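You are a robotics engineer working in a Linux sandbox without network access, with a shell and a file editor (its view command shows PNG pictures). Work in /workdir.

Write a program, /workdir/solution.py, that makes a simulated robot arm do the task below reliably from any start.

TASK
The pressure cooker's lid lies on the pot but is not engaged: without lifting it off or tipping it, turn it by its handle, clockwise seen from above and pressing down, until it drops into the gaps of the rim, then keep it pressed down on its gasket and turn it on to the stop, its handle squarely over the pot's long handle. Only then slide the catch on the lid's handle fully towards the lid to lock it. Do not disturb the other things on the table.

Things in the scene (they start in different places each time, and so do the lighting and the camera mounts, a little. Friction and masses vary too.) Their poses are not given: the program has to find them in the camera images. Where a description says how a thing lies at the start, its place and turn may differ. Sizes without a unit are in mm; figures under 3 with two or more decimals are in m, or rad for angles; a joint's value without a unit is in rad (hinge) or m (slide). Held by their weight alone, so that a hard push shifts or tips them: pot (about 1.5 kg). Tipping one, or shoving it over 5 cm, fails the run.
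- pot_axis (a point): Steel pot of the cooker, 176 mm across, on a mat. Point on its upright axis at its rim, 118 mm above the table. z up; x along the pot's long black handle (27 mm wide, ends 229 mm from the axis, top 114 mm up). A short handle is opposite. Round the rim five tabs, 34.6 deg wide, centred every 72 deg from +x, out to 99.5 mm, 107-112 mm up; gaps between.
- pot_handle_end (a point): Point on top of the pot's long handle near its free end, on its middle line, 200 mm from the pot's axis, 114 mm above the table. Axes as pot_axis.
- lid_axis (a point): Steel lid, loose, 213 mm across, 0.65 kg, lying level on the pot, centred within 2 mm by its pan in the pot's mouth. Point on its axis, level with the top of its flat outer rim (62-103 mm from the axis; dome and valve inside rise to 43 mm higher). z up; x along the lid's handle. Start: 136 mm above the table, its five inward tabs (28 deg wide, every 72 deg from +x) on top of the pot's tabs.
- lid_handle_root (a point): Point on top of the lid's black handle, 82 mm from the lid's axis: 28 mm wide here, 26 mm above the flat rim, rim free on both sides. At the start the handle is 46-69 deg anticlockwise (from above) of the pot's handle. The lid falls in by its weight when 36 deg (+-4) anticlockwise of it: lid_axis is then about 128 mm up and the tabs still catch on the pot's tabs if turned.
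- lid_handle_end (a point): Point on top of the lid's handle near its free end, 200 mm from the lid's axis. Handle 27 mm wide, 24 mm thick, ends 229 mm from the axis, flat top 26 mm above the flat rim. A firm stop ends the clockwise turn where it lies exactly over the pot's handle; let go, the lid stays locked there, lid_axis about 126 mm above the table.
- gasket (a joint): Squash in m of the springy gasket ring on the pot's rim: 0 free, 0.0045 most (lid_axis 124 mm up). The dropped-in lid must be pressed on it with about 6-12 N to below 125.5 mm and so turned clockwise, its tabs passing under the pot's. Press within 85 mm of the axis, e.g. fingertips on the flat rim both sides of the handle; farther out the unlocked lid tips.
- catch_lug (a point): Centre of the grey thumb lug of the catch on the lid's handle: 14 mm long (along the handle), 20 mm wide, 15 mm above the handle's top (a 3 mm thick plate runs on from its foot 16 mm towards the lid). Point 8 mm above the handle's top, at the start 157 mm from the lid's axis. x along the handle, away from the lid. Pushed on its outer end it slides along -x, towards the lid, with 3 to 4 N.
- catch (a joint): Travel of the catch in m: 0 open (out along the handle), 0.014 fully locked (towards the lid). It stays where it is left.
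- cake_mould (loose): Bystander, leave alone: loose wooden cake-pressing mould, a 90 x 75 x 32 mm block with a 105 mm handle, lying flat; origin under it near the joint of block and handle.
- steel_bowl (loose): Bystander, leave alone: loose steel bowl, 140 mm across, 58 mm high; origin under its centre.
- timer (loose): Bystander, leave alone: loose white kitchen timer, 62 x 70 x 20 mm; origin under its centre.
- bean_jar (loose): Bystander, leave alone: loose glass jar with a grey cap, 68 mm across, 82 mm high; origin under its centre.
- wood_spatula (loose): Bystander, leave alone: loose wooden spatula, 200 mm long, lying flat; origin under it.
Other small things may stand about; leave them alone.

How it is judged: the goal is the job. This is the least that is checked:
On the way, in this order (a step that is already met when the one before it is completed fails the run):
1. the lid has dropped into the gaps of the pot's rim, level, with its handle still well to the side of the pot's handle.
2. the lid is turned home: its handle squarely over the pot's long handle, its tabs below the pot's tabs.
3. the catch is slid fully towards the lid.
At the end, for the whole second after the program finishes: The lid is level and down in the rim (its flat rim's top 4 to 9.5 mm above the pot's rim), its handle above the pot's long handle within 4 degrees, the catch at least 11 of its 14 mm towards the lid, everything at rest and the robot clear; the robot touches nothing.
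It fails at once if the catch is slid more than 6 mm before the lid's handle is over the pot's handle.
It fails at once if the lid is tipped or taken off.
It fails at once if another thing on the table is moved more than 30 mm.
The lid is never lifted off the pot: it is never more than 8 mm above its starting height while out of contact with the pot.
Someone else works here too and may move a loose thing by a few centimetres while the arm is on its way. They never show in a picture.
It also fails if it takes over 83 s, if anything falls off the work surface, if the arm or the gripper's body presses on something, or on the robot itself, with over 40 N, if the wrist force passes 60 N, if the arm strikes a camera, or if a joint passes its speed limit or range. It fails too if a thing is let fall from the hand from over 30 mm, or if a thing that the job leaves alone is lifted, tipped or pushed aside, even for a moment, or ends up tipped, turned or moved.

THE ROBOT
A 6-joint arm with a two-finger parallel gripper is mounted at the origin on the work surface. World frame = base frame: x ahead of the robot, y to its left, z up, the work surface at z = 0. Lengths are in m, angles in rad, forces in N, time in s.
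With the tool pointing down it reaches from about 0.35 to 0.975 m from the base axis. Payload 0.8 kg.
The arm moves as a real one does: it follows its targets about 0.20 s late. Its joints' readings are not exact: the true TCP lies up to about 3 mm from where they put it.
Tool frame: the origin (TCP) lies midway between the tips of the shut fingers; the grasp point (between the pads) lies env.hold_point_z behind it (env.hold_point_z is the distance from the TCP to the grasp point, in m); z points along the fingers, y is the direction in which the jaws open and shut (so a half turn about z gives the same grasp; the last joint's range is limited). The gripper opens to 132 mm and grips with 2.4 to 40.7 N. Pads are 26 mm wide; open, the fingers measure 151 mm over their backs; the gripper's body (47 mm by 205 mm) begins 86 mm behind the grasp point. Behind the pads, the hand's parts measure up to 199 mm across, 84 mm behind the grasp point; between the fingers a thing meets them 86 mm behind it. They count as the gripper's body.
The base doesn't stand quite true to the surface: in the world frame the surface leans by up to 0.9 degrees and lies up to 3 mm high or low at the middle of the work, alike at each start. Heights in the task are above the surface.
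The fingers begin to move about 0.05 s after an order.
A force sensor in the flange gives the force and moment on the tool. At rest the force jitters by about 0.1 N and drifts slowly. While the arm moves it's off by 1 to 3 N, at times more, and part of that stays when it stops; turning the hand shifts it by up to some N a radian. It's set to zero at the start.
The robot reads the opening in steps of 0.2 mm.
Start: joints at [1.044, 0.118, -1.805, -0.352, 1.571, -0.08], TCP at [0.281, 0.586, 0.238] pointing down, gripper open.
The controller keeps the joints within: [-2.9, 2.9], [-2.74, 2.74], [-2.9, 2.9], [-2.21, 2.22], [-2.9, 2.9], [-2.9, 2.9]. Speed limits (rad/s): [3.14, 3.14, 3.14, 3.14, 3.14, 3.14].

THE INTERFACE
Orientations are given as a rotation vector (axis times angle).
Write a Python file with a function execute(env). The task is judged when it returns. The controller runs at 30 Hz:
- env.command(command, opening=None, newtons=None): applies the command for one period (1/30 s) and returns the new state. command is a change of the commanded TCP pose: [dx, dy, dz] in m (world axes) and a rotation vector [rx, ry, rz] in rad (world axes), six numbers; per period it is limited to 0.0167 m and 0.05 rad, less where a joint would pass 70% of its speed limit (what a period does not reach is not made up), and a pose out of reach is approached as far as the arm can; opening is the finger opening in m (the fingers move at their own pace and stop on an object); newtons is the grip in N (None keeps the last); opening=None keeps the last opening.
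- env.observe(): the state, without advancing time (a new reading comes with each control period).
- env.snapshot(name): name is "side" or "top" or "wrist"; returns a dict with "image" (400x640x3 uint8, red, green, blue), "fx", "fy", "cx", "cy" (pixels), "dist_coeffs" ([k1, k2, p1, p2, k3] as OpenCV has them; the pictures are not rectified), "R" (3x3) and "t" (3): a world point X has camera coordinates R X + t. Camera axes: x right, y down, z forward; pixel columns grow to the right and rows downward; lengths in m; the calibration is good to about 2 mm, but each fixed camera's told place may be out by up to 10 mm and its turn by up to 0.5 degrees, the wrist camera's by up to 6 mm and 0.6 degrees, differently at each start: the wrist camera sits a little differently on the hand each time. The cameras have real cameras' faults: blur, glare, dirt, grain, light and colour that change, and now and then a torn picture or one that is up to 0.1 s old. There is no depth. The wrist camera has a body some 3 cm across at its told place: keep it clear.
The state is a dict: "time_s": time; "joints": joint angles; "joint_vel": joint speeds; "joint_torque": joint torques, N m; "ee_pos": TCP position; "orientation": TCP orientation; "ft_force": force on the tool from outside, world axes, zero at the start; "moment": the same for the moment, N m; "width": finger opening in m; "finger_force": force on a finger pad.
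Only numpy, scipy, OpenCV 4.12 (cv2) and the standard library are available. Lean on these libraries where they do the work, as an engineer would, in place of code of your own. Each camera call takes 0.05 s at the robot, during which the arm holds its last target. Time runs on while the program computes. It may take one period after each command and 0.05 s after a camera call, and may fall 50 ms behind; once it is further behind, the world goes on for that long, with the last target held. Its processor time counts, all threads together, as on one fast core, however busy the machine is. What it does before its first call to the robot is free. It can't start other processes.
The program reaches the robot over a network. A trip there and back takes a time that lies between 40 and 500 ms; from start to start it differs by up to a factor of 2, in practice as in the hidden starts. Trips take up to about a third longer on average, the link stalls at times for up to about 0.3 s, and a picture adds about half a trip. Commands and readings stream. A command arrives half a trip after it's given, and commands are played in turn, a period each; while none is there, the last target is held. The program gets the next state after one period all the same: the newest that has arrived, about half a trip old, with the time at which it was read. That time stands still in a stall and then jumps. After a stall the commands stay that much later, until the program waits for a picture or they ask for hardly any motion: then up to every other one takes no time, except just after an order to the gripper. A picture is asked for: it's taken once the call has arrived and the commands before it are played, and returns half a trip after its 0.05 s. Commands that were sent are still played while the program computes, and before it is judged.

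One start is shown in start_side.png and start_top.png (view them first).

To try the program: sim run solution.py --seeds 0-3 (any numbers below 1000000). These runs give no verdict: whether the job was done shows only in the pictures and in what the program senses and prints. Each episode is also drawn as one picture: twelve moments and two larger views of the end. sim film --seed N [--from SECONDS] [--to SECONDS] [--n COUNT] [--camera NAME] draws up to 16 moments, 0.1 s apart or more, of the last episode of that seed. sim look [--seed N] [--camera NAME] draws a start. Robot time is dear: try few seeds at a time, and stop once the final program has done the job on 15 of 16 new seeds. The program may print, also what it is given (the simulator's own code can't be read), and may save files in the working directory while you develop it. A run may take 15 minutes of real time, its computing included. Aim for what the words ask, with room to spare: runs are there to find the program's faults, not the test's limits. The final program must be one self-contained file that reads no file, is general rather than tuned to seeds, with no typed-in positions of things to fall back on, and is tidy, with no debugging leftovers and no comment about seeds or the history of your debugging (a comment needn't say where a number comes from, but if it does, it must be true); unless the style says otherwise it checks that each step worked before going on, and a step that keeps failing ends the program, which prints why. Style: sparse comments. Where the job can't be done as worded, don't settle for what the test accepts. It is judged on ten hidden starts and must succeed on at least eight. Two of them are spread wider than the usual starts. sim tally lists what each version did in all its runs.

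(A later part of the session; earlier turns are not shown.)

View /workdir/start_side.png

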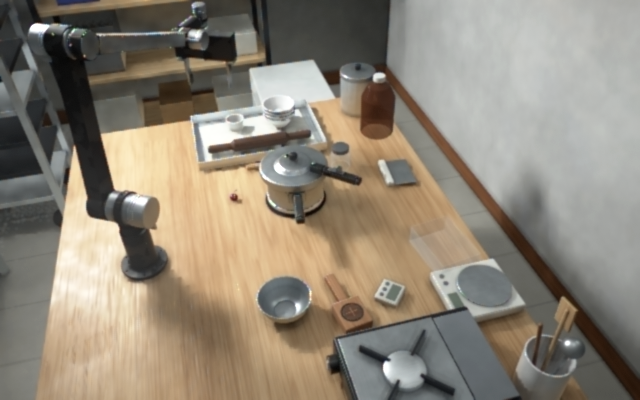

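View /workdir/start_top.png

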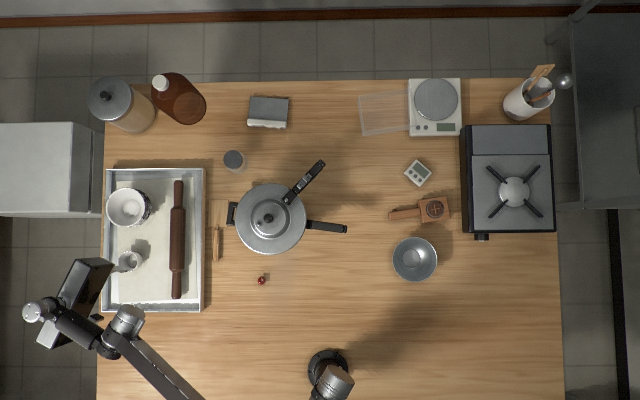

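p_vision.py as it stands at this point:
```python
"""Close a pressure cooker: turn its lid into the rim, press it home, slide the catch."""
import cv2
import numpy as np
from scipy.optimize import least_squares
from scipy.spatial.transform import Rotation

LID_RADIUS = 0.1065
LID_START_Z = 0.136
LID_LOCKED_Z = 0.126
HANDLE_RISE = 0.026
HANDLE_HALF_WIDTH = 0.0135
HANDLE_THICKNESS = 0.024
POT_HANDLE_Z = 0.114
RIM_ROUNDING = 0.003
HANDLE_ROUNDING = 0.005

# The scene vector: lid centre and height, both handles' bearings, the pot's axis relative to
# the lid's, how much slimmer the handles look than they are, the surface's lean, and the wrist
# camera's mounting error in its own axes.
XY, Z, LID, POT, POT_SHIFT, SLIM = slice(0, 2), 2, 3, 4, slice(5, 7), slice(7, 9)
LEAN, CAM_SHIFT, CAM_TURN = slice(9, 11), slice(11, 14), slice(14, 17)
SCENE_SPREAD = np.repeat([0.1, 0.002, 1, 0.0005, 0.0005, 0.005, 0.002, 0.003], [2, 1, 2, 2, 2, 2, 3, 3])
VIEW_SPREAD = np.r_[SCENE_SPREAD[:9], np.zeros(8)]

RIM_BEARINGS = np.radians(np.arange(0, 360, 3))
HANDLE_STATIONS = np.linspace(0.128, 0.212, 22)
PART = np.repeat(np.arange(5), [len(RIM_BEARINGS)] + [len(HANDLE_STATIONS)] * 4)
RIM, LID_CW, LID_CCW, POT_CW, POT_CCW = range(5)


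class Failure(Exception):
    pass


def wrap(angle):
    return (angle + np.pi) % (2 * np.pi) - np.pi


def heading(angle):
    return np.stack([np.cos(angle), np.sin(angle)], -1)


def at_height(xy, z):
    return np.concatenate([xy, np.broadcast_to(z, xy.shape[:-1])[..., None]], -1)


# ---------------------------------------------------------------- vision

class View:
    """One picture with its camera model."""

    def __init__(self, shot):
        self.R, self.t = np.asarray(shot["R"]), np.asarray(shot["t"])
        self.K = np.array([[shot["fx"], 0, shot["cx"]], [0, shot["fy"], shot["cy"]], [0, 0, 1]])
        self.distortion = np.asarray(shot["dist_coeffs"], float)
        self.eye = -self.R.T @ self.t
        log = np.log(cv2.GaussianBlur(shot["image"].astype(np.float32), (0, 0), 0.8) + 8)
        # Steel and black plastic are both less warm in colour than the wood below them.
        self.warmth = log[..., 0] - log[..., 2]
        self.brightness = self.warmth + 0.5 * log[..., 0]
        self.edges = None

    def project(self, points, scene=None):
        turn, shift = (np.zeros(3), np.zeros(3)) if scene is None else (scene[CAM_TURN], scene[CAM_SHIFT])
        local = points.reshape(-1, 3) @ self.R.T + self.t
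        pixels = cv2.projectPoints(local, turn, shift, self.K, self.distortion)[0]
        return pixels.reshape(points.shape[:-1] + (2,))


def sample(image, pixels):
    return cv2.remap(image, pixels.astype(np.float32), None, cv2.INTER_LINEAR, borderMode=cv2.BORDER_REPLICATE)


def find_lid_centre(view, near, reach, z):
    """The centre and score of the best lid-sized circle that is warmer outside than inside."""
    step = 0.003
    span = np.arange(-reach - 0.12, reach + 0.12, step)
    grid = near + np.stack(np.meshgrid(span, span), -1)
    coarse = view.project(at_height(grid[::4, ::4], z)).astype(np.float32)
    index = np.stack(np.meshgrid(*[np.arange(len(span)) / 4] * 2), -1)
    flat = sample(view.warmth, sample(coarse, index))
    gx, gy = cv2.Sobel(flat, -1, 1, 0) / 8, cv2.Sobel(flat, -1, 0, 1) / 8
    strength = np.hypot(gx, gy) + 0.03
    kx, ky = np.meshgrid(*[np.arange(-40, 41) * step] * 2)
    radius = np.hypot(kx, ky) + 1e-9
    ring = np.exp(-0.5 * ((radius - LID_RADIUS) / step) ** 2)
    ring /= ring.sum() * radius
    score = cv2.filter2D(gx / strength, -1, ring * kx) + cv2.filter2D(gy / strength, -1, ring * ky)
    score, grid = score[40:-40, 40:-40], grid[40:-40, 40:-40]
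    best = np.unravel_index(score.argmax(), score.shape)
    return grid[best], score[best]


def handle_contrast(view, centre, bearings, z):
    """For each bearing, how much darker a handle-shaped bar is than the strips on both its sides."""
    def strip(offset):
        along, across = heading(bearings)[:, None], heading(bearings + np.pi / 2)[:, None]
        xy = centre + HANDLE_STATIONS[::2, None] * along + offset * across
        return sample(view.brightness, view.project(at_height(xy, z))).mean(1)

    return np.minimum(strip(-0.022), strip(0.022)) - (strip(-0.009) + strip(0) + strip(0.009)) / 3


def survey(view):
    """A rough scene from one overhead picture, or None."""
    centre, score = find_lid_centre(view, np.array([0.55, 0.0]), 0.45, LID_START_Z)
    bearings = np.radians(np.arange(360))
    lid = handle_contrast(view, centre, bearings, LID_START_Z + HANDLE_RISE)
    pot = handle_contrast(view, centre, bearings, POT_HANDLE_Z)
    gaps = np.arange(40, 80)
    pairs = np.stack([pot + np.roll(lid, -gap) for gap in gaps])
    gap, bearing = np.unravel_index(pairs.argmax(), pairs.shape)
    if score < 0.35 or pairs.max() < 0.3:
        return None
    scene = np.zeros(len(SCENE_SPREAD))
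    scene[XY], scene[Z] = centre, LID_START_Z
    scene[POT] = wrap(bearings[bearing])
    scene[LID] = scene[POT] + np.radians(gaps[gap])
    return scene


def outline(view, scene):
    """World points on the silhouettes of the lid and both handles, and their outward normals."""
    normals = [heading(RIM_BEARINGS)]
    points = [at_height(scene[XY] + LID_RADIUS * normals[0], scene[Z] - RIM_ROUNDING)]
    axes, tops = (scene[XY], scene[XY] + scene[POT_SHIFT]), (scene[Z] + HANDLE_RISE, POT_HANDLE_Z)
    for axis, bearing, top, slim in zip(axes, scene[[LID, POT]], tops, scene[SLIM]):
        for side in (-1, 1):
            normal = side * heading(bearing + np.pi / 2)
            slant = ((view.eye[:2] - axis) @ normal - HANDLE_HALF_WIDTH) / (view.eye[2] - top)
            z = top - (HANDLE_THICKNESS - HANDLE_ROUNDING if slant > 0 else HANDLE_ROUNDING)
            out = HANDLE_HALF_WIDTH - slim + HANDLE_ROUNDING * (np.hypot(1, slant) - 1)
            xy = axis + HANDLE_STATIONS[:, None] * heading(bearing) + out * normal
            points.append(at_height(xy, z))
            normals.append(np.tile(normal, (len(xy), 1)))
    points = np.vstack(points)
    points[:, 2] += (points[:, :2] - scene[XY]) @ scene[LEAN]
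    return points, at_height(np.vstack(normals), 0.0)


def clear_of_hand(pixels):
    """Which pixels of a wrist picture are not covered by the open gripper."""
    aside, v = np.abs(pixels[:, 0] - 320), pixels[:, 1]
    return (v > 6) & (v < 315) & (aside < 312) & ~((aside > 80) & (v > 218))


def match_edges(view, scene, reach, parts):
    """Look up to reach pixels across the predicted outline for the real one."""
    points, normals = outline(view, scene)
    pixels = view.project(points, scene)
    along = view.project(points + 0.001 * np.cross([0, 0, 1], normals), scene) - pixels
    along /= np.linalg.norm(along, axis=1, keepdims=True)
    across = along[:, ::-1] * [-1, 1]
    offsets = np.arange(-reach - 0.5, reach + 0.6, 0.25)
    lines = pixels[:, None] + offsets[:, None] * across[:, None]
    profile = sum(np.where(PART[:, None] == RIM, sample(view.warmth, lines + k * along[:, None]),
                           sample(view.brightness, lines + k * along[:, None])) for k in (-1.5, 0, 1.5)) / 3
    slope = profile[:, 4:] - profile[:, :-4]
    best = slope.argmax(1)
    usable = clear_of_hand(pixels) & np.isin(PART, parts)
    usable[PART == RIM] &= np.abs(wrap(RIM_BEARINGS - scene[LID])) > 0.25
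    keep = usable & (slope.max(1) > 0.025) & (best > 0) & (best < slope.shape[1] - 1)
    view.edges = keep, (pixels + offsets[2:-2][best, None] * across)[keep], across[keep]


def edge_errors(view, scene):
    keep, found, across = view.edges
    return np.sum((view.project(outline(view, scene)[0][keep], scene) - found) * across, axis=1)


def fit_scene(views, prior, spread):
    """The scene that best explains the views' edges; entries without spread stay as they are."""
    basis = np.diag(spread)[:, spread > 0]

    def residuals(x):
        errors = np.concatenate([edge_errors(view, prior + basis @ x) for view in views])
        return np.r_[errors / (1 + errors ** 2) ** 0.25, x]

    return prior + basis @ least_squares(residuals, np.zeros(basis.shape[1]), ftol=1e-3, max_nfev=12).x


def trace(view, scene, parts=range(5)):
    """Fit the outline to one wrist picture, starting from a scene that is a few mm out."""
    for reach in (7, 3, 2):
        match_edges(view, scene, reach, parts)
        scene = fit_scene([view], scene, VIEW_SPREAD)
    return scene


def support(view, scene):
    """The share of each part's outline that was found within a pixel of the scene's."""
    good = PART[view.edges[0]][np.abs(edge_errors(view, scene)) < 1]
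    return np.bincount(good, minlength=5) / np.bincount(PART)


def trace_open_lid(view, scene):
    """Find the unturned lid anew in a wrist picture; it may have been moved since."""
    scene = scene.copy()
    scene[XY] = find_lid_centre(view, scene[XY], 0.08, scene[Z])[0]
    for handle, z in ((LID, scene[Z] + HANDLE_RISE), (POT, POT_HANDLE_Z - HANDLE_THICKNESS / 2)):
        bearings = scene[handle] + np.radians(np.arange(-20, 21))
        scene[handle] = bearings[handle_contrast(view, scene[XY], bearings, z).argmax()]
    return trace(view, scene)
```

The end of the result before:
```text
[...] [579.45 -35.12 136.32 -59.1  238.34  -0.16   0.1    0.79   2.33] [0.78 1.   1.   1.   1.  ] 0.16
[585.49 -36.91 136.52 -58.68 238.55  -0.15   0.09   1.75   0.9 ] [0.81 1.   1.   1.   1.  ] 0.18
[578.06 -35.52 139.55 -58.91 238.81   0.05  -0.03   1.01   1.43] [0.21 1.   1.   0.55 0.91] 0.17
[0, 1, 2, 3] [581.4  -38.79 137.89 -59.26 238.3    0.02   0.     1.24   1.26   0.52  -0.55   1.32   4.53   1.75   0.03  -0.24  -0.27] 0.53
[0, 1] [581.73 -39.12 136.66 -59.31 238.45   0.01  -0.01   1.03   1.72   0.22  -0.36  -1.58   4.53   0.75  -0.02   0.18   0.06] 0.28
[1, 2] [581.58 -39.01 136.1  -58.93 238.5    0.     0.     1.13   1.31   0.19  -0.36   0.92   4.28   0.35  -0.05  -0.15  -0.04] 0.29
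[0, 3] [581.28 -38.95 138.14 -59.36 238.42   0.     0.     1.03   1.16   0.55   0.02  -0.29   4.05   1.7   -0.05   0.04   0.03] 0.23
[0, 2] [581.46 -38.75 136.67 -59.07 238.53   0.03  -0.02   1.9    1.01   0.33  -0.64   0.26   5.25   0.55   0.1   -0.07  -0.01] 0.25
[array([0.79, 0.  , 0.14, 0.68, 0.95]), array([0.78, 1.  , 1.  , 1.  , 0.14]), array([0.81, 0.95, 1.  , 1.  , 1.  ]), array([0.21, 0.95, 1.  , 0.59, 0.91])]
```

```bash
cd /workdir; python3 - <<'E'
import glob,pickle,numpy as np
from scipy.spatial.transform import Rotation as Ro
np.set_printoptions(precision=2,suppress=True)
for f in sorted(glob.glob('data/w_*')):
    for c,s in pickle.load(open(f,'rb'))[3][:5]:
        Rt=Ro.from_rotvec(s['orientation']).as_matrix(); print(1e3*Rt.T@(-np.array(c['R']).T@c['t']-s['ee_pos']),end=' ')
    print()
E
sed -i 's/out = HANDLE_HALF_WIDTH - slim/out = HANDLE_HALF_WIDTH - EDGE_INSET - slim/; s/^HANDLE_ROUNDING = 0.005/&\nEDGE_INSET = 0.0013/' p_vision.py
cat > p_exp.py <<'E'
import pickle,time
def down(yaw): return Rotation.from_euler('z',yaw)*Rotation.from_euler('x',np.pi)
class Arm:
    def __init__(s,env):
        s.env=env; s.log=[]; s.tag=''
        s.s=env.observe(); s.p=np.array(s.s['ee_pos']); s.R=Rotation.from_rotvec(s.s['orientation'])
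    def step(s,p,R,**k):
        s.s=s.env.command(np.r_[p-s.p,(R*s.R.inv()).as_rotvec()],**k); s.p=np.array(p); s.R=R
        s.log.append((s.tag,s.p,R.as_rotvec(),s.s))
    def hold(s,n,**k):
        for _ in range(n): s.step(s.p,s.R,**k)
    def sync(s):
        s.p=np.array(s.s['ee_pos']); s.R=Rotation.from_rotvec(s.s['orientation'])
    def move(s,p,R,v=0.3,w=1.2):
        p0,R0=s.p,s.R; r=(R*R0.inv()).as_rotvec()
        n=int(30*1.5*max(np.linalg.norm(p-p0)/v,np.linalg.norm(r)/w,0.3))
        for i in range(1,n+1):
            u=i/n; u=u*u*(3-2*u); s.step(p0+(p-p0)*u,Rotation.from_rotvec(r*u)*R0)
def execute(env):
    np.set_printoptions(precision=2,suppress=True,linewidth=200)
    sc=survey(View(env.snapshot('top'))); a=Arm(env); shots=[]
    a.move(a.p+[0,0,.05],a.R); V=[]
    for y in (np.pi/2,0):
        a.move(np.r_[sc[XY]+.03*heading(sc[LID]),.28],down(sc[LID]+y)); a.hold(30)
        if y: a.sync()
        shots.append(env.snapshot('wrist')); V.append(View(shots[-1])); s=trace_open_lid(V[-1],sc)
    s[Z]=.136; s[5:]=0; sc=fit_scene(V,s,SCENE_SPREAD); print(sc[:3]*1e3,np.degrees(sc[3:5]))
    P=lambda b,z:(np.r_[sc[XY]+.08*heading(b),z],down(b))
    b=sc[LID]; a.hold(1,opening=.05,newtons=5)
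    a.move(*P(b,.18)); z=.148; a.move(*P(b,z),v=.05); a.hold(25,opening=.033); shots.append(env.snapshot('wrist'))
    a.hold(10); f0=np.mean([l[3]['ft_force'] for l in a.log[-8:]],0)
    F=lambda:np.mean([l[3]['ft_force'][2] for l in a.log[-3:]])-f0[2]
    a.tag='touch'
    while F()<2.5 and z>.125: z-=.003/30; a.step(*P(b,z))
    a.hold(40); a.tag='turn1'
    while b>sc[POT]+np.radians(36): b-=np.radians(6)/30; z+=np.clip((F()-4)*.0003,-.002,.002)/30; a.step(*P(b,z))
    a.hold(20); shots.append(env.snapshot('wrist')); a.tag='press'
    while F()<12 and z>.112: z-=.003/30; a.step(*P(b,z))
    a.hold(40); a.tag='turn2'
    while b>sc[POT]-np.radians(3): b-=np.radians(5)/30; z+=np.clip((F()-13)*.0002,-.002,.002)/30; a.step(*P(b,z))
    a.hold(30); shots.append(env.snapshot('wrist')); a.tag='up'
    a.move(*P(sc[POT],z)); a.move(*P(sc[POT],.14),v=.02); a.hold(10,opening=.132); a.move(*P(sc[POT],.2))
    a.move(np.r_[sc[XY]+.03*heading(sc[POT]),.28],down(sc[POT])); a.hold(30); shots.append(env.snapshot('wrist'))
    pickle.dump((sc,f0,shots,a.log),open('data/e_%d.pkl'%(time.time()*1000%1e9),'wb'))
E
cat p_vision.py p_exp.py > probe.py; sim run probe.py --seeds 0-1
cat > pl.py <<'E'
import glob,pickle,sys,numpy as np
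from scipy.spatial.transform import Rotation as Ro
np.set_printoptions(precision=1,suppress=True,linewidth=200,floatmode='fixed')
for f in sorted(glob.glob('data/e_*'))[-int(sys.argv[1]):]:
    sc,f0,shots,log=pickle.load(open(f,'rb')); print(f)
    for tag,p,r,s in log[::9]:
        if not tag: continue
        def pol(p):
            d=p[:2]-sc[:2]; return np.array([np.hypot(*d)*1e3,np.degrees((np.arctan2(d[1],d[0])-sc[4]+np.pi)%(2*np.pi)-np.pi),p[2]*1e3])
        d=s['ee_pos'][:2]-sc[:2]; d/=np.hypot(*d); M=np.array([[d[0],d[1],0],[-d[1],d[0],0],[0,0,1]])
        print(tag,'%.1f'%s['time_s'],pol(p),pol(s['ee_pos']),'F',M@(s['ft_force']-f0),'M',M@s['moment']*100,'w %.1f %.1f'%(s['width']*1e3,s['finger_force']))
E
python3 pl.py 2
```

```text
[  72.66   -5.23 -167.95] [  72.67   -5.24 -167.93] [  72.67   -5.24 -167.93] [  72.67   -5.23 -167.93] [  72.68   -5.24 -167.94] 
[  72.67   -5.23 -167.94] [  72.67   -5.23 -167.94] [  72.67   -5.23 -167.93] [  72.67   -5.2  -167.94] [  72.67   -5.23 -167.93] 
[  72.67   -5.24 -167.93] [  72.67   -5.24 -167.92] [  72.67   -5.24 -167.93] [  72.67   -5.23 -167.92] [  72.68   -5.24 -167.93] 
seed 0: ran (45.21 s)
  peaks (forces smoothed over 0.04 s; joint_speed as a share of its limit): {'wrist_N': 17.27, 'joint_speed': 0.38}
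  printed:
    [581.68 -38.96 136.37] [ -59.34 -121.59]
seed 1: ran (42.38 s)
  peaks (forces smoothed over 0.04 s; joint_speed as a share of its limit): {'wrist_N': 16.24, 'joint_speed': 0.38}
  printed:
    [466.04 172.53 134.74] [  9.01 -46.62]
seed 0 drawn, picture: /workdir/pics/film_17_0.png
seed 1 drawn, picture: /workdir/pics/film_17_1.png
2 run
data/e_215473938.pkl
touch 9.9 [ 80.0  55.6 147.9] [ 80.1  55.5 148.1] F [-0.1 -0.1  0.0] M [-5.7  6.6 -1.1] w 33.0 0.0
touch 10.2 [ 80.0  55.6 147.0] [ 80.3  55.5 148.0] F [ 0.4 -0.3  0.2] M [-4.0  3.3  0.7] w 33.0 0.0
touch 10.5 [ 80.0  55.6 146.1] [ 79.9  55.5 146.7] F [0.9 0.0 0.3] M [-3.1  5.1  0.6] w 33.0 0.0
touch 10.8 [ 80.0  55.6 145.2] [ 80.1  55.5 146.0] F [ 0.4 -0.3 -0.2] M [-4.8  4.9 -0.7] w 33.0 0.0
touch 11.1 [ 80.0  55.6 144.3] [ 80.1  55.5 145.2] F [ 1.1  0.2 -0.3] M [-3.0  5.6 -0.2] w 33.0 0.0
touch 11.4 [ 80.0  55.6 143.4] [ 80.1  55.5 144.3] F [ 1.0 -0.5 -0.7] M [-3.4  4.5 -1.1] w 33.0 0.0
touch 11.7 [ 80.0  55.6 142.5] [ 80.1  55.5 143.4] F [ 0.8 -0.7 -0.7] M [-3.5  5.2 -2.4] w 33.0 0.0
touch 12.0 [ 80.0  55.6 141.6] [ 80.1  55.4 142.5] F [ 0.7 -1.3 -0.6] M [-3.9  5.8 -0.7] w 33.0 0.0
touch 12.3 [ 80.0  55.6 140.7] [ 80.1  55.4 141.6] F [ 0.5 -0.7 -0.3] M [-4.2  7.5 -3.7] w 33.0 0.0
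touch 12.6 [ 80.0  55.6 139.8] [ 80.1  55.4 140.7] F [ 0.2 -0.6  0.4] M [-5.6  4.7 -2.1] w 33.0 0.0
touch 12.9 [ 80.0  55.6 138.9] [ 80.1  55.7 139.8] F [ 0.2 -0.3 -0.2] M [-5.5  4.9 -1.6] w 33.0 0.0
touch 13.2 [ 80.0  55.6 138.0] [ 80.1  55.7 138.9] F [-0.2 -0.5  0.6] M [-5.0  4.9 -2.6] w 33.0 0.0
touch 13.5 [ 80.0  55.6 137.1] [ 80.1  55.7 138.0] F [ 0.2 -0.2  0.5] M [-5.3  4.5 -0.5] w 33.0 0.0
touch 13.8 [ 80.0  55.6 136.2] [ 80.1  55.7 137.1] F [ 0.7 -0.1 -0.2] M [-4.0  6.1 -3.0] w 33.0 0.0
touch 14.1 [ 80.0  55.6 135.3] [ 80.1  55.7 136.2] F [ 0.4 -0.1 -0.2] M [-5.2  5.6  0.1] w 33.0 0.0
touch 14.4 [ 80.0  55.6 134.4] [ 80.0  55.7 135.3] F [ 0.1  0.2 -0.3] M [-5.5  4.3 -1.9] w 33.0 0.0
touch 14.7 [ 80.0  55.6 133.5] [ 80.5  55.8 135.0] F [-0.3  0.2  1.6] M [-5.3 26.2 -2.5] w 33.0 1.1
touch 15.0 [ 80.0  55.6 133.0] [ 81.0  55.8 135.0] F [-2.0 -0.2  3.5] M [-10.2  49.6  -2.3] w 33.0 2.1
touch 15.3 [ 80.0  55.6 133.0] [ 81.4  55.8 135.0] F [-2.5 -0.2  5.3] M [-9.6 57.4 -5.4] w 33.0 3.0
touch 15.5 [ 80.0  55.6 133.0] [ 81.4  55.8 135.0] F [-2.6 -0.4  5.6] M [-9.5 58.9 -2.6] w 33.0 3.3
touch 15.9 [ 80.0  55.6 133.0] [ 81.4  55.8 134.9] F [-2.6  0.1  5.8] M [-7.7 60.0 -3.8] w 33.0 3.3
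touch 16.2 [ 80.0  55.6 133.0] [ 81.4  55.8 134.9] F [-3.0 -0.4  5.7] M [-8.6 60.0 -3.0] w 33.0 3.3
turn1 16.5 [ 80.0  53.8 133.2] [ 81.4  55.8 135.0] F [-2.8 -0.6  5.8] M [-9.9 57.4 -0.4] w 33.0 3.2
turn1 16.8 [ 80.0  52.0 133.3] [ 81.6  55.8 135.0] F [-1.6 -0.5  5.4] M [-5.8 30.5  8.7] w 33.0 3.0
turn1 17.1 [ 80.0  50.2 133.4] [ 82.1  55.8 135.2] F [0.6 1.2 6.2] M [  6.1 -15.3   6.1] w 33.0 3.3
turn1 17.4 [ 80.0  48.4 133.6] [ 82.5  55.3 135.3] F [0.6 1.9 6.7] M [ 23.7 -12.4   7.2] w 33.0 4.3
turn1 17.7 [ 80.0  46.6 133.9] [ 82.6  53.6 135.3] F [0.4 2.9 6.3] M [23.0 -7.9  9.6] w 33.0 5.3
turn1 18.0 [ 80.0  44.8 134.1] [ 82.2  51.5 135.3] F [-0.2  2.5  7.2] M [ 18.7 -10.5  10.0] w 33.0 5.6
turn1 18.3 [ 80.0  43.0 134.4] [ 81.9  49.7 135.3] F [0.8 1.8 6.5] M [ 18.7 -12.8   6.9] w 33.0 5.5
turn1 18.6 [ 80.0  41.2 134.6] [ 81.6  47.8 135.3] F [0.5 2.6 5.7] M [ 23.3 -20.5   7.8] w 33.0 5.3
turn1 18.9 [ 80.0  39.4 134.8] [ 81.4  46.0 135.3] F [0.8 1.7 6.0] M [ 22.7 -25.3   5.2] w 33.0 5.0
turn1 19.2 [ 80.0  37.6 134.9] [ 81.1  44.0 135.3] F [1.2 2.5 4.9] M [ 30.2 -43.1   3.1] w 33.0 4.2
turn1 19.5 [ 80.0  35.8 135.0] [ 77.2  36.3 130.6] F [-0.8  1.4  0.4] M [21.7 25.3  5.6] w 33.0 1.0
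turn1 19.8 [ 80.0  35.8 135.0] [ 76.3  34.6 129.9] F [-1.4  0.1 -1.4] M [ 5.0  6.2 -3.4] w 33.0 0.2
turn1 20.1 [ 80.0  35.8 135.0] [ 77.4  34.7 131.7] F [-1.5  0.2 -1.5] M [-0.8 10.0 -5.4] w 33.0 0.1
press 20.6 [ 80.0  35.8 134.3] [ 79.8  35.5 134.6] F [-1.1 -0.1 -1.5] M [-5.8  7.3 -4.3] w 33.0 0.0
press 20.9 [ 80.0  35.8 133.4] [ 80.3  35.7 135.1] F [-1.1 -0.7 -1.2] M [-6.3  6.0 -4.4] w 33.0 0.0
press 21.2 [ 80.0  35.8 132.5] [ 80.8  35.9 135.4] F [-0.9 -0.7 -1.0] M [-7.0  6.7 -5.2] w 33.0 0.0
press 21.5 [ 80.0  35.8 131.6] [ 81.1  35.9 134.8] F [-1.6  0.2 -0.4] M [-7.6  4.8 -4.7] w 33.0 0.0
press 21.8 [ 80.0  35.8 130.7] [ 81.4  36.0 133.2] F [-1.3  0.2 -0.3] M [-5.2  6.1 -2.0] w 33.0 0.0
press 22.1 [ 80.0  35.8 129.8] [ 81.8  36.2 132.6] F [-1.1 -0.1 -0.6] M [-5.3  6.2 -4.8] w 33.0 0.0
press 22.4 [ 80.0  35.8 128.9] [ 80.6  35.8 130.2] F [-1.0  0.2  0.0] M [-7.3  5.4 -3.6] w 33.0 0.0
press 22.7 [ 80.0  35.8 128.0] [ 80.2  35.7 129.0] F [-1.3  0.5  0.3] M [-6.3  4.5 -2.8] w 33.0 0.0
press 22.9 [ 80.0  35.8 127.1] [ 80.2  35.7 128.0] F [-0.9  1.1  0.5] M [-4.2  2.9 -3.4] w 33.0 0.0
press 23.2 [ 80.0  35.8 126.2] [ 80.3  35.8 127.4] F [-1.9  0.2  1.5] M [-11.2  18.0  -0.8] w 33.0 0.5
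press 23.6 [ 80.0  35.8 125.3] [ 80.3  35.8 126.6] F [-3.0  0.2  2.5] M [-19.7  36.7   0.5] w 33.0 1.2
press 23.9 [ 80.0  35.8 124.4] [ 80.6  35.9 126.0] F [-3.2 -0.2  3.5] M [-20.3  42.1   2.2] w 33.0 1.8
press 24.1 [ 80.0  35.8 123.5] [ 80.9  36.0 125.4] F [-3.2 -0.4  4.2] M [-19.7  44.0   3.8] w 33.0 2.3
press 24.5 [ 80.0  35.8 122.6] [ 80.9  36.0 124.6] F [-4.2 -0.6  6.0] M [-24.4  54.8   4.8] w 33.0 3.2
press 24.8 [ 80.0  35.8 121.7] [ 81.4  36.1 124.3] F [-3.5  0.1  6.0] M [-23.7  54.7   6.5] w 33.0 3.4
press 25.1 [ 80.0  35.8 120.8] [ 81.9  36.3 124.1] F [-3.7 -0.2  6.6] M [-26.4  56.6   2.1] w 33.0 3.7
press 25.4 [ 80.0  35.8 119.9] [ 82.1  36.4 123.6] F [-4.2 -0.4  8.1] M [-32.1  72.1   4.7] w 33.0 4.2
press 25.7 [ 80.0  35.8 119.0] [ 82.3  36.5 123.3] F [-5.3 -1.0  9.1] M [-38.2  92.8   3.8] w 33.0 4.7
press 25.9 [ 80.0  35.8 118.1] [ 82.3  36.6 122.9] F [-6.5 -1.0 11.6] M [-52.1 123.8   2.7] w 33.0 5.8
press 26.3 [ 80.0  35.8 117.6] [ 82.4  36.7 122.8] F [-8.6 -1.9 13.6] M [-68.9 171.7  -0.2] w 33.0 7.2
press 26.6 [ 80.0  35.8 117.6] [ 82.7  36.8 122.8] F [-8.3 -2.0 13.1] M [-64.6 161.5   2.5] w 33.0 7.0
press 26.8 [ 80.0  35.8 117.6] [ 82.7  36.8 122.9] F [-8.4 -2.2 13.5] M [-65.6 161.7   3.4] w 33.0 7.0
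press 27.1 [ 80.0  35.8 117.6] [ 82.7  36.8 122.9] F [-8.3 -2.2 13.2] M [-65.4 160.1   4.8] w 33.0 7.0
press 27.4 [ 80.0  35.8 117.6] [ 82.7  36.8 122.9] F [-8.0 -1.8 12.8] M [-65.3 162.3   3.4] w 33.0 7.0
turn2 27.8 [ 80.0  34.3 117.6] [ 82.8  36.9 122.9] F [-7.3 -1.1 12.3] M [-55.5 136.6   8.3] w 33.0 6.5
turn2 28.1 [ 80.0  32.8 117.5] [ 83.2  36.9 122.9] F [-4.6 -0.5 12.0] M [-42.0  95.3  10.4] w 33.0 6.2
turn2 28.4 [ 80.0  31.3 117.4] [ 83.8  36.7 123.0] F [-1.9  0.7  9.9] M [-21.4  39.4  -2.9] w 33.0 5.2
turn2 28.7 [ 80.0  29.8 117.2] [ 84.3  36.6 123.1] F [-2.2  1.5 10.0] M [-5.9 32.3  8.2] w 33.0 6.9
turn2 28.9 [ 80.0  28.3 117.1] [ 84.3  35.4 123.1] F [-2.4  2.4 10.1] M [-7.0 32.3 13.6] w 33.0 7.2
turn2 29.2 [ 80.0  26.8 116.9] [ 84.3  33.9 123.1] F [-2.9  2.4 10.6] M [-10.0  31.8  14.8] w 33.0 7.3
turn2 29.6 [ 80.0  25.3 116.8] [ 84.4  32.4 123.1] F [-2.1  2.7 11.5] M [-13.4  29.5  13.3] w 33.0 7.4
turn2 29.9 [ 80.0  23.8 116.7] [ 84.4  30.9 123.1] F [-2.5  1.8 10.7] M [-12.3  27.1  12.5] w 33.0 7.4
turn2 30.1 [ 80.0  22.3 116.6] [ 84.4  29.4 123.1] F [-3.5  1.8 11.5] M [-14.0  23.6  13.4] w 33.0 7.5
turn2 30.5 [ 80.0  20.8 116.4] [ 84.4  27.9 123.1] F [-2.5  3.1 10.7] M [-16.4  22.8  15.5] w 33.0 7.6
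turn2 30.8 [ 80.0  19.3 116.3] [ 84.4  26.4 123.1] F [-3.4  2.6 11.0] M [-17.6  20.9  16.1] w 33.0 7.7
turn2 31.1 [ 80.0  17.8 116.2] [ 84.4  24.9 123.1] F [-3.1  1.7 10.6] M [-19.9  21.8  14.3] w 33.0 7.8
turn2 31.4 [ 80.0  16.3 116.1] [ 84.4  23.4 123.1] F [-3.0  1.1 11.4] M [-21.7  19.9  12.6] w 33.0 7.9
turn2 31.6 [ 80.0  14.8 116.0] [ 84.4  21.9 123.1] F [-3.9  1.7 11.7] M [-20.2  20.0  14.6] w 33.0 7.9
turn2 32.0 [ 80.0  13.3 115.9] [ 84.4  20.4 123.1] F [-3.7  2.4 11.3] M [-17.8  17.9  13.9] w 33.0 8.0
turn2 32.2 [ 80.0  11.8 115.8] [ 84.4  18.9 123.1] F [-3.4  1.3 11.5] M [-19.6  16.8  13.5] w 33.0 8.1
turn2 32.5 [ 80.0  10.3 115.7] [ 84.4  17.4 123.1] F [-4.1  1.3 11.8] M [-21.5  17.0  12.9] w 33.0 8.2
turn2 32.9 [ 80.0   8.8 115.7] [ 84.4  15.9 123.1] F [-3.7  1.5 11.8] M [-20.9  16.7  13.1] w 33.0 8.2
turn2 33.2 [ 80.0   7.3 115.6] [ 84.4  14.3 123.1] F [-4.0  1.4 11.9] M [-22.3  15.4  12.0] w 33.0 8.2
turn2 33.5 [ 80.0   5.8 115.5] [ 84.4  12.8 123.1] F [-3.9  1.3 11.4] M [-22.7  14.6  12.0] w 33.0 8.3
turn2 33.8 [ 80.0   4.3 115.4] [ 84.4  11.3 123.1] F [-3.8  1.7 11.2] M [-23.1  14.0  13.2] w 33.0 8.4
turn2 34.1 [ 80.0   2.8 115.3] [ 84.4   9.8 123.1] F [-3.3  1.8 11.8] M [-23.9  16.6  12.4] w 33.0 8.6
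turn2 34.4 [ 80.0   1.3 115.3] [ 84.4   8.3 123.1] F [-3.7  1.0 12.4] M [-25.4  14.6  11.8] w 33.0 8.7
turn2 34.6 [ 80.0  -0.2 115.2] [ 84.4   6.9 123.1] F [-4.0  1.4 13.0] M [-24.7  15.3  12.4] w 33.0 8.9
turn2 35.0 [ 80.0  -1.7 115.2] [ 84.4   5.4 123.1] F [-3.5  1.3 12.0] M [-26.7  15.1  13.4] w 33.0 9.0
turn2 35.3 [ 80.0  -3.0 115.1] [ 84.4   3.9 123.1] F [-4.4  1.6 12.2] M [-27.6  14.5  12.5] w 33.0 9.1
turn2 35.5 [ 80.0  -3.0 115.1] [ 84.4   2.8 123.1] F [-4.7  0.8 12.0] M [-28.2  16.4  10.4] w 33.0 9.3
turn2 35.9 [ 80.0  -3.0 115.1] [ 84.4   2.6 123.1] F [-4.7  0.8 12.3] M [-28.7  15.5  11.2] w 33.0 9.3
turn2 36.1 [ 80.0  -3.0 115.1] [ 84.4   2.6 123.1] F [-4.7  0.9 12.0] M [-24.9  15.0  11.9] w 33.0 9.3
up 36.6 [ 80.0  -1.3 115.1] [ 84.4   2.6 123.1] F [-4.9  0.9 12.0] M [-29.5  14.7  11.1] w 33.0 9.3
up 36.9 [ 80.0   0.0 115.3] [ 84.2   2.7 123.0] F [-5.0 -0.9 14.5] M [-57.5  40.5 -11.6] w 33.0 7.5
up 37.2 [ 80.0   0.0 118.2] [ 84.0   2.8 123.0] F [-6.3 -2.0 15.9] M [-83.3  63.1 -15.7] w 33.0 8.1
up 37.5 [ 80.0   0.0 123.2] [ 83.8   2.7 123.0] F [-3.7  1.0 11.5] M [-15.4   9.4 -10.6] w 33.0 6.0
up 37.8 [ 80.0   0.0 129.3] [ 82.4   1.6 124.2] F [-2.2  2.8  6.6] M [ 43.2 -35.7 -11.0] w 33.0 3.5
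up 38.1 [ 80.0   0.0 134.9] [ 80.7  -1.7 125.3] F [-2.2  3.4  1.8] M [ 59.5 -35.9  -9.6] w 33.0 2.2
up 38.4 [ 80.0   0.0 138.9] [ 79.1  -3.7 129.4] F [-3.2  0.1 -1.2] M [-5.1  2.5 -7.3] w 33.0 0.0
up 38.7 [ 80.0   0.0 140.0] [ 80.8  -1.5 137.8] F [-4.5 -0.0 -0.2] M [-12.8   3.5  -8.1] w 33.0 0.1
up 39.0 [ 80.0   0.0 141.0] [ 78.9   0.6 140.0] F [-3.7 -0.0 -0.6] M [-8.6  0.7 -8.8] w 73.9 0.0
up 39.3 [ 80.0   0.0 191.9] [ 78.8  -0.6 148.1] F [-5.2  0.7 -1.7] M [-6.4  2.9 -8.3] w 130.0 0.0
up 39.6 [ 60.3   0.0 231.5] [ 80.5   0.9 194.4] F [-3.4  0.5 -0.0] M [-5.4  0.2 -8.0] w 131.9 0.0
up 39.9 [ 30.0  -0.0 280.0] [ 64.2  -1.6 225.0] F [-4.4 -1.0 -0.9] M [-7.0 -0.3 -8.1] w 131.9 0.0
up 40.2 [ 30.0  -0.0 280.0] [ 31.2  -0.4 277.0] F [-4.4  0.2 -1.0] M [-14.8  -7.3  -9.6] w 131.9 0.0
up 40.5 [ 30.0  -0.0 280.0] [ 32.1  -2.3 279.1] F [-4.2  0.5 -1.1] M [-6.2  2.0 -7.5] w 131.9 0.0
up 40.8 [ 30.0  -0.0 280.0] [ 30.6  -0.6 279.9] F [-3.8  0.5 -0.4] M [-8.0  2.1 -6.8] w 131.9 0.0
data/e_215480007.pkl
touch 11.5 [ 80.0  62.2 147.4] [ 80.1  62.2 148.0] F [-0.1 -0.2  0.5] M [-13.3 -41.7 -11.1] w 33.0 0.0
touch 11.8 [ 80.0  62.2 146.5] [ 80.1  62.2 147.3] F [ 0.0  0.1 -0.2] M [-14.6 -42.3 -12.0] w 33.0 0.0
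touch 12.1 [ 80.0  62.2 145.6] [ 80.1  62.2 146.5] F [ 0.2  0.2 -0.5] M [-13.7 -43.9 -10.8] w 33.0 0.0
touch 12.4 [ 80.0  62.2 144.7] [ 80.1  62.2 145.6] F [-0.5  0.1 -0.2] M [-12.1 -39.8 -11.4] w 33.0 0.0
touch 12.7 [ 80.0  62.2 143.8] [ 80.1  62.2 144.7] F [-0.4  0.2 -0.2] M [-12.3 -39.2 -10.9] w 33.0 0.0
touch 13.0 [ 80.0  62.2 142.9] [ 80.1  62.2 143.8] F [0.1 0.6 0.1] M [-14.2 -41.9 -11.7] w 33.0 0.0
touch 13.3 [ 80.0  62.2 142.0] [ 80.1  62.2 142.9] F [-0.0 -0.2 -0.2] M [-14.5 -42.5 -11.5] w 33.0 0.0
touch 13.6 [ 80.0  62.2 141.1] [ 80.1  62.2 142.0] F [-0.1 -0.3  0.0] M [-15.3 -42.2 -11.2] w 33.0 0.0
touch 13.9 [ 80.0  62.2 140.2] [ 80.1  62.2 141.1] F [-0.0 -0.2  0.4] M [-14.3 -40.2  -9.0] w 33.0 0.0
touch 14.2 [ 80.0  62.2 139.3] [ 80.1  62.2 140.2] F [-0.5 -0.4  0.4] M [-17.0 -38.6 -11.1] w 33.0 0.0
touch 14.5 [ 80.0  62.2 138.4] [ 80.1  62.2 139.3] F [-0.1 -0.1  0.4] M [-15.3 -41.3 -12.4] w 33.0 0.0
touch 14.8 [ 80.0  62.2 137.5] [ 80.1  62.2 138.4] F [-0.2 -0.7 -0.3] M [-15.5 -41.8 -11.1] w 33.0 0.0
touch 15.1 [ 80.0  62.2 136.6] [ 80.1  62.2 137.5] F [-0.3 -0.5  0.1] M [-17.0 -40.8 -10.9] w 33.0 0.0
touch 15.4 [ 80.0  62.2 135.7] [ 80.1  62.2 136.6] F [ 0.0 -0.6 -0.2] M [-17.4 -41.9 -12.1] w 33.0 0.0
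touch 15.7 [ 80.0  62.2 134.8] [ 80.5  62.3 136.4] F [-0.2  0.1  0.7] M [-21.3 -36.4  -7.9] w 33.0 0.3
touch 16.0 [ 80.0  62.2 134.3] [ 80.6  62.7 136.3] F [-2.2 -1.7  3.9] M [-46.2  -5.8  -6.8] w 33.0 2.1
touch 16.3 [ 80.0  62.2 134.3] [ 80.8  63.0 136.2] F [-2.9 -2.8  6.1] M [-52.8   2.2  -4.9] w 33.0 3.1
touch 16.6 [ 80.0  62.2 134.3] [ 80.9  63.0 136.2] F [-2.7 -2.9  6.3] M [-53.1   4.5  -3.4] w 33.0 3.3
touch 16.9 [ 80.0  62.2 134.3] [ 80.9  63.0 136.2] F [-2.8 -2.6  6.4] M [-54.6   3.7  -4.8] w 33.0 3.3
touch 17.2 [ 80.0  62.2 134.3] [ 80.9  63.0 136.2] F [-2.7 -3.0  6.6] M [-53.3   2.4  -2.7] w 33.0 3.3
turn1 17.5 [ 80.0  60.4 134.5] [ 80.8  63.0 136.2] F [-2.8 -3.4  6.0] M [-58.8   5.1  -2.9] w 33.0 3.6
turn1 17.8 [ 80.0  58.6 134.8] [ 80.5  63.1 136.1] F [-4.1 -4.0  9.0] M [-69.1  15.0   7.3] w 33.0 4.9
turn1 18.1 [ 80.0  56.8 135.2] [ 80.4  63.1 136.2] F [1.0 1.3 6.2] M [  7.1 -63.8   1.8] w 33.0 3.1
turn1 18.4 [ 80.0  55.0 135.3] [ 79.0  60.4 136.2] F [2.0 1.1 6.3] M [ 17.3 -75.9  -3.8] w 33.0 3.0
turn1 18.7 [ 80.0  53.2 135.5] [ 78.4  57.5 136.2] F [1.8 2.9 4.4] M [ 60.1 -94.0  -7.4] w 33.0 2.6
turn1 19.0 [ 80.0  51.4 135.5] [ 78.7  54.7 136.2] F [2.1 3.6 4.7] M [ 77.4 -76.2 -14.0] w 33.0 2.7
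turn1 19.3 [ 80.0  49.6 135.6] [ 79.1  52.5 136.2] F [0.5 2.4 4.3] M [ 82.9 -58.5 -13.5] w 33.0 2.8
turn1 19.6 [ 80.0  47.8 135.7] [ 79.6  50.3 136.2] F [-0.4  4.0  5.9] M [ 91.7 -47.4 -10.0] w 33.0 2.9
turn1 19.9 [ 80.0  46.0 135.8] [ 79.9  48.2 136.2] F [-0.0  3.0  5.6] M [ 96.8 -45.0 -12.3] w 33.0 3.0
turn1 20.2 [ 80.0  44.2 136.0] [ 80.0  46.2 136.2] F [0.5 2.7 5.3] M [ 96.9 -43.7 -12.7] w 33.0 3.0
turn1 20.5 [ 80.0  42.4 136.2] [ 80.2  44.3 136.2] F [1.0 3.6 5.6] M [ 98.5 -44.8 -13.8] w 33.0 3.0
turn1 20.8 [ 80.0  40.6 136.3] [ 80.3  42.3 136.2] F [0.9 2.5 6.5] M [100.0 -43.6 -13.7] w 33.0 3.0
turn1 21.1 [ 80.0  38.8 136.4] [ 80.4  40.3 136.1] F [0.6 2.4 5.4] M [100.8 -42.7 -13.5] w 33.0 2.9
turn1 21.4 [ 80.0  37.0 136.5] [ 82.2  32.0 127.6] F [ 2.4  2.2 -3.5] M [ 89.1 -70.2 -17.1] w 33.0 2.6
turn1 21.7 [ 80.0  35.8 136.3] [ 81.7  33.5 131.2] F [ 0.9 -2.3 -0.9] M [ -0.4 -47.7 -10.6] w 33.0 0.0
turn1 22.0 [ 80.0  35.8 136.3] [ 81.1  34.8 134.9] F [ 1.0 -3.1 -0.2] M [ -6.1 -46.4 -12.6] w 33.0 0.0
press 22.6 [ 80.0  35.8 136.2] [ 81.1  35.0 135.4] F [ 1.4 -2.8 -0.8] M [ -7.4 -47.9 -12.4] w 33.0 0.1
press 22.9 [ 80.0  35.8 135.3] [ 81.1  35.1 135.5] F [ 0.9 -3.1 -0.4] M [-12.0 -43.8 -12.8] w 33.0 0.2
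press 23.2 [ 80.0  35.8 134.4] [ 81.1  35.2 135.4] F [ 0.8 -4.5 -0.4] M [-26.0 -42.8 -12.0] w 33.0 0.6
press 23.5 [ 80.0  35.8 133.5] [ 81.2  35.5 135.7] F [ 0.9 -4.1 -0.9] M [-24.5 -41.2 -14.3] w 33.0 0.5
press 23.8 [ 80.0  35.8 132.6] [ 81.3  36.1 135.7] F [ 1.4 -4.2 -0.5] M [-25.8 -45.9 -15.9] w 33.0 0.6
press 24.1 [ 80.0  35.8 131.7] [ 81.4  36.5 134.8] F [ 1.5 -4.6  0.1] M [-39.5 -49.2 -13.1] w 33.0 0.8
press 24.4 [ 80.0  35.8 130.8] [ 80.8  36.7 133.4] F [ 2.5 -3.6  1.0] M [-26.7 -58.8 -14.4] w 33.0 0.6
press 24.7 [ 80.0  35.8 129.9] [ 78.7  36.7 131.9] F [ 1.1 -4.5 -0.0] M [ -7.0 -47.9 -12.2] w 33.0 0.0
press 25.0 [ 80.0  35.8 129.0] [ 78.8  36.2 130.5] F [ 1.3 -2.9 -0.3] M [ -3.5 -50.8 -13.5] w 33.0 0.0
press 25.3 [ 80.0  35.8 128.1] [ 79.3  36.0 129.7] F [ 0.8 -3.1 -0.5] M [ -4.8 -47.6 -12.5] w 33.0 0.0
press 25.6 [ 80.0  35.8 127.2] [ 79.5  36.0 128.8] F [ 1.6 -2.9 -0.0] M [ -4.9 -50.4 -11.3] w 33.0 0.0
press 25.9 [ 80.0  35.8 126.3] [ 79.5  36.0 128.1] F [ 1.3 -3.7  1.5] M [-18.7 -43.6 -12.2] w 33.0 0.5
press 26.2 [ 80.0  35.8 125.4] [ 79.6  36.0 127.4] F [ 0.9 -4.8  2.7] M [-38.6 -37.7  -9.1] w 33.0 1.1
press 26.5 [ 80.0  35.8 124.5] [ 79.7  36.3 126.9] F [ 0.7 -5.5  3.4] M [-44.8 -33.3 -11.5] w 33.0 1.7
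press 26.8 [ 80.0  35.8 123.6] [ 79.6  36.5 126.2] F [ 1.4 -5.9  4.3] M [-48.8 -33.8 -10.7] w 33.0 2.3
press 26.9 [ 80.0  35.8 122.7] [ 79.6  36.5 125.9] F [ 1.2 -6.0  4.6] M [-51.4 -32.8  -9.6] w 33.0 2.5
press 27.4 [ 80.0  35.8 121.8] [ 79.7  36.8 125.0] F [ 0.3 -5.8  6.2] M [-59.4 -24.8  -7.7] w 33.0 3.4
press 27.7 [ 80.0  35.8 120.9] [ 79.7  36.9 124.6] F [-0.1 -7.4  7.6] M [-81.8 -18.7  -7.3] w 33.0 4.1
press 28.0 [ 80.0  35.8 120.0] [ 79.7  37.0 124.2] F [-0.4 -8.4  8.8] M [-97.5 -12.0  -5.8] w 33.0 4.6
press 28.3 [ 80.0  35.8 119.1] [ 79.7  37.3 123.9] F [-0.2 -8.6  9.8] M [-103.9   -8.1   -4.7] w 33.0 5.0
press 28.4 [ 80.0  35.8 118.2] [ 79.7  37.3 123.9] F [-1.2 -9.9 11.3] M [-124.1   -0.2   -4.7] w 33.0 5.6
press 28.9 [ 80.0  35.8 117.7] [ 80.0  37.9 124.0] F [ -1.5 -10.3  12.7] M [-144.5    8.9    1.4] w 33.0 6.4
press 29.2 [ 80.0  35.8 117.7] [ 80.1  38.1 123.9] F [ -1.5 -11.9  14.4] M [-173.8   16.7    2.2] w 33.0 7.5
press 29.5 [ 80.0  35.8 117.7] [ 80.1  38.3 123.9] F [ -1.6 -10.8  14.0] M [-164.4   12.8    7.4] w 33.0 7.3
press 29.8 [ 80.0  35.8 117.7] [ 80.1  38.3 123.9] F [ -1.7 -10.8  14.4] M [-165.8   11.7    6.1] w 33.0 7.3
press 30.1 [ 80.0  35.8 117.7] [ 80.1  38.3 123.9] F [ -1.9 -10.8  14.2] M [-164.3   11.5    8.1] w 33.0 7.3
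turn2 30.4 [ 80.0  34.3 117.8] [ 80.1  38.3 123.9] F [ -1.8 -10.8  14.1] M [-165.4   11.7    6.9] w 33.0 7.3
turn2 30.7 [ 80.0  32.8 117.9] [ 80.2  38.3 123.9] F [ -1.7 -11.1  16.0] M [-169.0    5.9   24.2] w 33.0 8.0
turn2 31.0 [ 80.0  31.3 118.1] [ 81.0  38.1 124.0] F [ 0.9 -6.8 14.1] M [-103.8  -26.1    4.2] w 33.0 7.1
turn2 31.3 [ 80.0  29.8 118.1] [ 81.7  37.8 124.1] F [ 2.1 -1.0  9.5] M [ 10.3 -58.7  -7.5] w 33.0 5.0
turn2 31.6 [ 80.0  28.3 117.8] [ 82.2  37.5 124.6] F [ 2.2 -1.2  8.7] M [ 32.3 -63.1  -9.7] w 33.0 4.1
turn2 31.8 [ 80.0  26.8 117.6] [ 82.4  36.7 124.5] F [ 2.2 -0.2  8.7] M [ 39.5 -60.1  -8.9] w 33.0 4.2
turn2 32.2 [ 80.0  25.3 117.3] [ 82.4  34.9 124.5] F [ 2.3 -0.7  8.3] M [ 43.0 -66.0  -7.3] w 33.0 4.2
turn2 32.5 [ 80.0  23.8 117.0] [ 82.4  33.5 124.5] F [ 2.6 -0.7  8.1] M [ 40.3 -64.5  -9.7] w 33.0 4.2
turn2 32.8 [ 80.0  22.3 116.7] [ 82.4  32.2 124.5] F [ 3.0 -1.0  9.2] M [ 42.0 -64.6  -5.5] w 33.0 4.6
turn2 33.1 [ 80.0  20.8 116.5] [ 82.2  30.8 124.4] F [ 2.0 -1.4  9.3] M [ 40.0 -60.6  -4.4] w 33.0 4.9
turn2 33.4 [ 80.0  19.3 116.3] [ 82.0  29.4 124.4] F [ 2.7 -0.8  9.4] M [ 36.3 -58.4  -2.3] w 33.0 5.2
turn2 33.7 [ 80.0  17.8 116.1] [ 82.0  28.0 124.4] F [ 2.5 -0.9  9.0] M [ 33.3 -56.8   0.0] w 33.0 5.5
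turn2 34.0 [ 80.0  16.3 115.9] [ 82.1  26.6 124.4] F [ 3.6 -2.1  9.8] M [ 28.8 -57.9  -2.7] w 33.0 5.8
turn2 34.3 [ 80.0  14.8 115.7] [ 82.1  25.2 124.4] F [ 3.0 -1.7  9.5] M [ 26.9 -56.0   0.3] w 33.0 6.2
turn2 34.6 [ 80.0  13.3 115.5] [ 82.2  23.7 124.4] F [ 3.0 -2.0 10.7] M [ 26.5 -53.3   1.7] w 33.0 6.6
turn2 34.9 [ 80.0  11.8 115.4] [ 82.2  22.3 124.3] F [ 3.3 -1.4 10.4] M [ 21.6 -54.0   3.8] w 33.0 6.9
turn2 35.2 [ 80.0  10.3 115.2] [ 82.3  20.9 124.3] F [ 3.4 -2.4 10.3] M [ 14.2 -51.1   3.0] w 33.0 7.2
turn2 35.5 [ 80.0   8.8 115.1] [ 82.3  19.5 124.3] F [ 4.2 -2.6 11.2] M [ 12.7 -53.3   4.6] w 33.0 7.6
turn2 35.8 [ 80.0   7.3 114.9] [ 82.3  18.0 124.3] F [ 3.8 -4.1 11.3] M [  5.8 -53.7   5.8] w 33.0 7.9
turn2 36.1 [ 80.0   5.8 114.9] [ 82.3  16.6 124.3] F [ 3.9 -3.1 12.3] M [  3.5 -50.9   8.0] w 33.0 8.1
turn2 36.4 [ 80.0   4.3 114.8] [ 82.3  15.2 124.3] F [ 3.9 -4.6 11.5] M [ -7.9 -51.3  11.1] w 33.0 8.3
turn2 36.7 [ 80.0   2.8 114.7] [ 82.3  13.7 124.3] F [ 4.0 -4.8 11.8] M [-10.1 -49.5  12.4] w 33.0 8.3
turn2 37.0 [ 80.0   1.3 114.7] [ 82.3  12.3 124.3] F [ 3.5 -4.2 11.7] M [-13.1 -49.4  13.5] w 33.0 8.4
turn2 37.3 [ 80.0  -0.2 114.7] [ 82.3  10.9 124.3] F [ 5.0 -4.2 12.6] M [-13.6 -54.2  15.3] w 33.0 8.5
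turn2 37.6 [ 80.0  -1.7 114.7] [ 82.3   9.4 124.2] F [ 5.4 -4.6 12.3] M [-19.3 -53.1  14.7] w 33.0 8.6
turn2 37.9 [ 80.0  -3.2 114.7] [ 82.2   8.0 124.2] F [ 4.9 -4.9 12.8] M [-20.3 -52.9  15.4] w 33.0 8.7
turn2 38.2 [ 80.0  -3.2 114.7] [ 82.1   6.6 124.2] F [ 5.8 -4.7 12.9] M [-16.4 -58.6  15.8] w 33.0 8.9
turn2 38.5 [ 80.0  -3.2 114.7] [ 82.0   5.9 124.2] F [ 4.7 -4.2 12.8] M [-16.4 -58.4  16.7] w 33.0 8.9
turn2 38.8 [ 80.0  -3.2 114.7] [ 82.0   5.9 124.2] F [ 4.7 -4.4 12.3] M [-15.6 -58.3  18.8] w 33.0 8.9
up 39.3 [ 80.0  -1.8 114.7] [ 82.0   5.9 124.2] F [ 4.6 -4.3 12.6] M [-16.7 -58.0  17.8] w 33.0 8.9
up 39.6 [ 80.0   0.0 114.7] [ 81.7   5.9 124.2] F [ 4.0 -5.5 13.4] M [-19.8 -52.6 -12.2] w 33.0 6.6
up 39.9 [ 80.0   0.0 117.1] [ 81.4   6.0 124.1] F [ 4.7 -7.2 15.9] M [-52.4 -56.9 -17.3] w 33.0 7.6
up 40.2 [ 80.0   0.0 121.8] [ 81.4   5.9 124.1] F [ 4.1 -5.1 12.2] M [ -9.6 -50.7 -18.3] w 33.0 6.2
up 40.5 [ 80.0   0.0 127.7] [ 81.4   5.1 124.7] F [ 3.9 -1.7  6.9] M [ 77.2 -36.6 -15.6] w 33.0 3.4
up 40.8 [ 80.0   0.0 133.4] [ 82.0   0.7 125.8] F [ 3.3 -1.3  4.2] M [ 98.8 -21.9 -10.0] w 33.0 2.4
up 41.1 [ 80.0   0.0 137.9] [ 83.7  -3.3 126.4] F [ 4.2 -1.6 -1.9] M [ 71.9 -29.3  -9.4] w 33.0 1.4
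up 41.4 [ 80.0   0.0 140.0] [ 78.6  -1.6 136.2] F [ 4.6 -5.0 -0.4] M [ 14.8 -46.5 -10.6] w 33.0 0.0
up 41.7 [ 80.0   0.0 140.0] [ 79.2  -0.5 139.5] F [ 4.8 -5.6 -1.1] M [ 10.4 -45.7 -12.2] w 48.8 0.0
up 42.0 [ 80.0   0.0 173.5] [ 79.5  -0.5 140.1] F [ 4.8 -5.1 -1.2] M [ 13.8 -47.4 -10.3] w 109.9 0.0
up 42.3 [ 74.1   0.0 209.4] [ 79.3   0.4 175.9] F [ 5.3 -4.4  0.1] M [ 14.1 -50.4 -11.3] w 131.9 0.0
up 42.6 [ 32.8  -0.0 275.6] [ 73.5  -0.1 212.5] F [ 5.1 -4.9 -1.1] M [ 14.1 -50.0 -10.0] w 131.9 0.0
up 42.9 [ 30.0   0.0 280.0] [ 35.4   1.6 270.7] F [ 4.2 -5.2 -0.7] M [ 11.9 -48.8 -10.5] w 131.9 0.0
up 43.2 [ 30.0   0.0 280.0] [ 33.6   1.5 278.7] F [ 4.6 -5.1 -0.4] M [ 12.3 -48.0 -10.8] w 131.9 0.0
up 43.5 [ 30.0   0.0 280.0] [ 30.6   0.1 279.7] F [ 5.1 -5.6 -0.4] M [ 12.0 -48.8 -10.2] w 131.9 0.0
```

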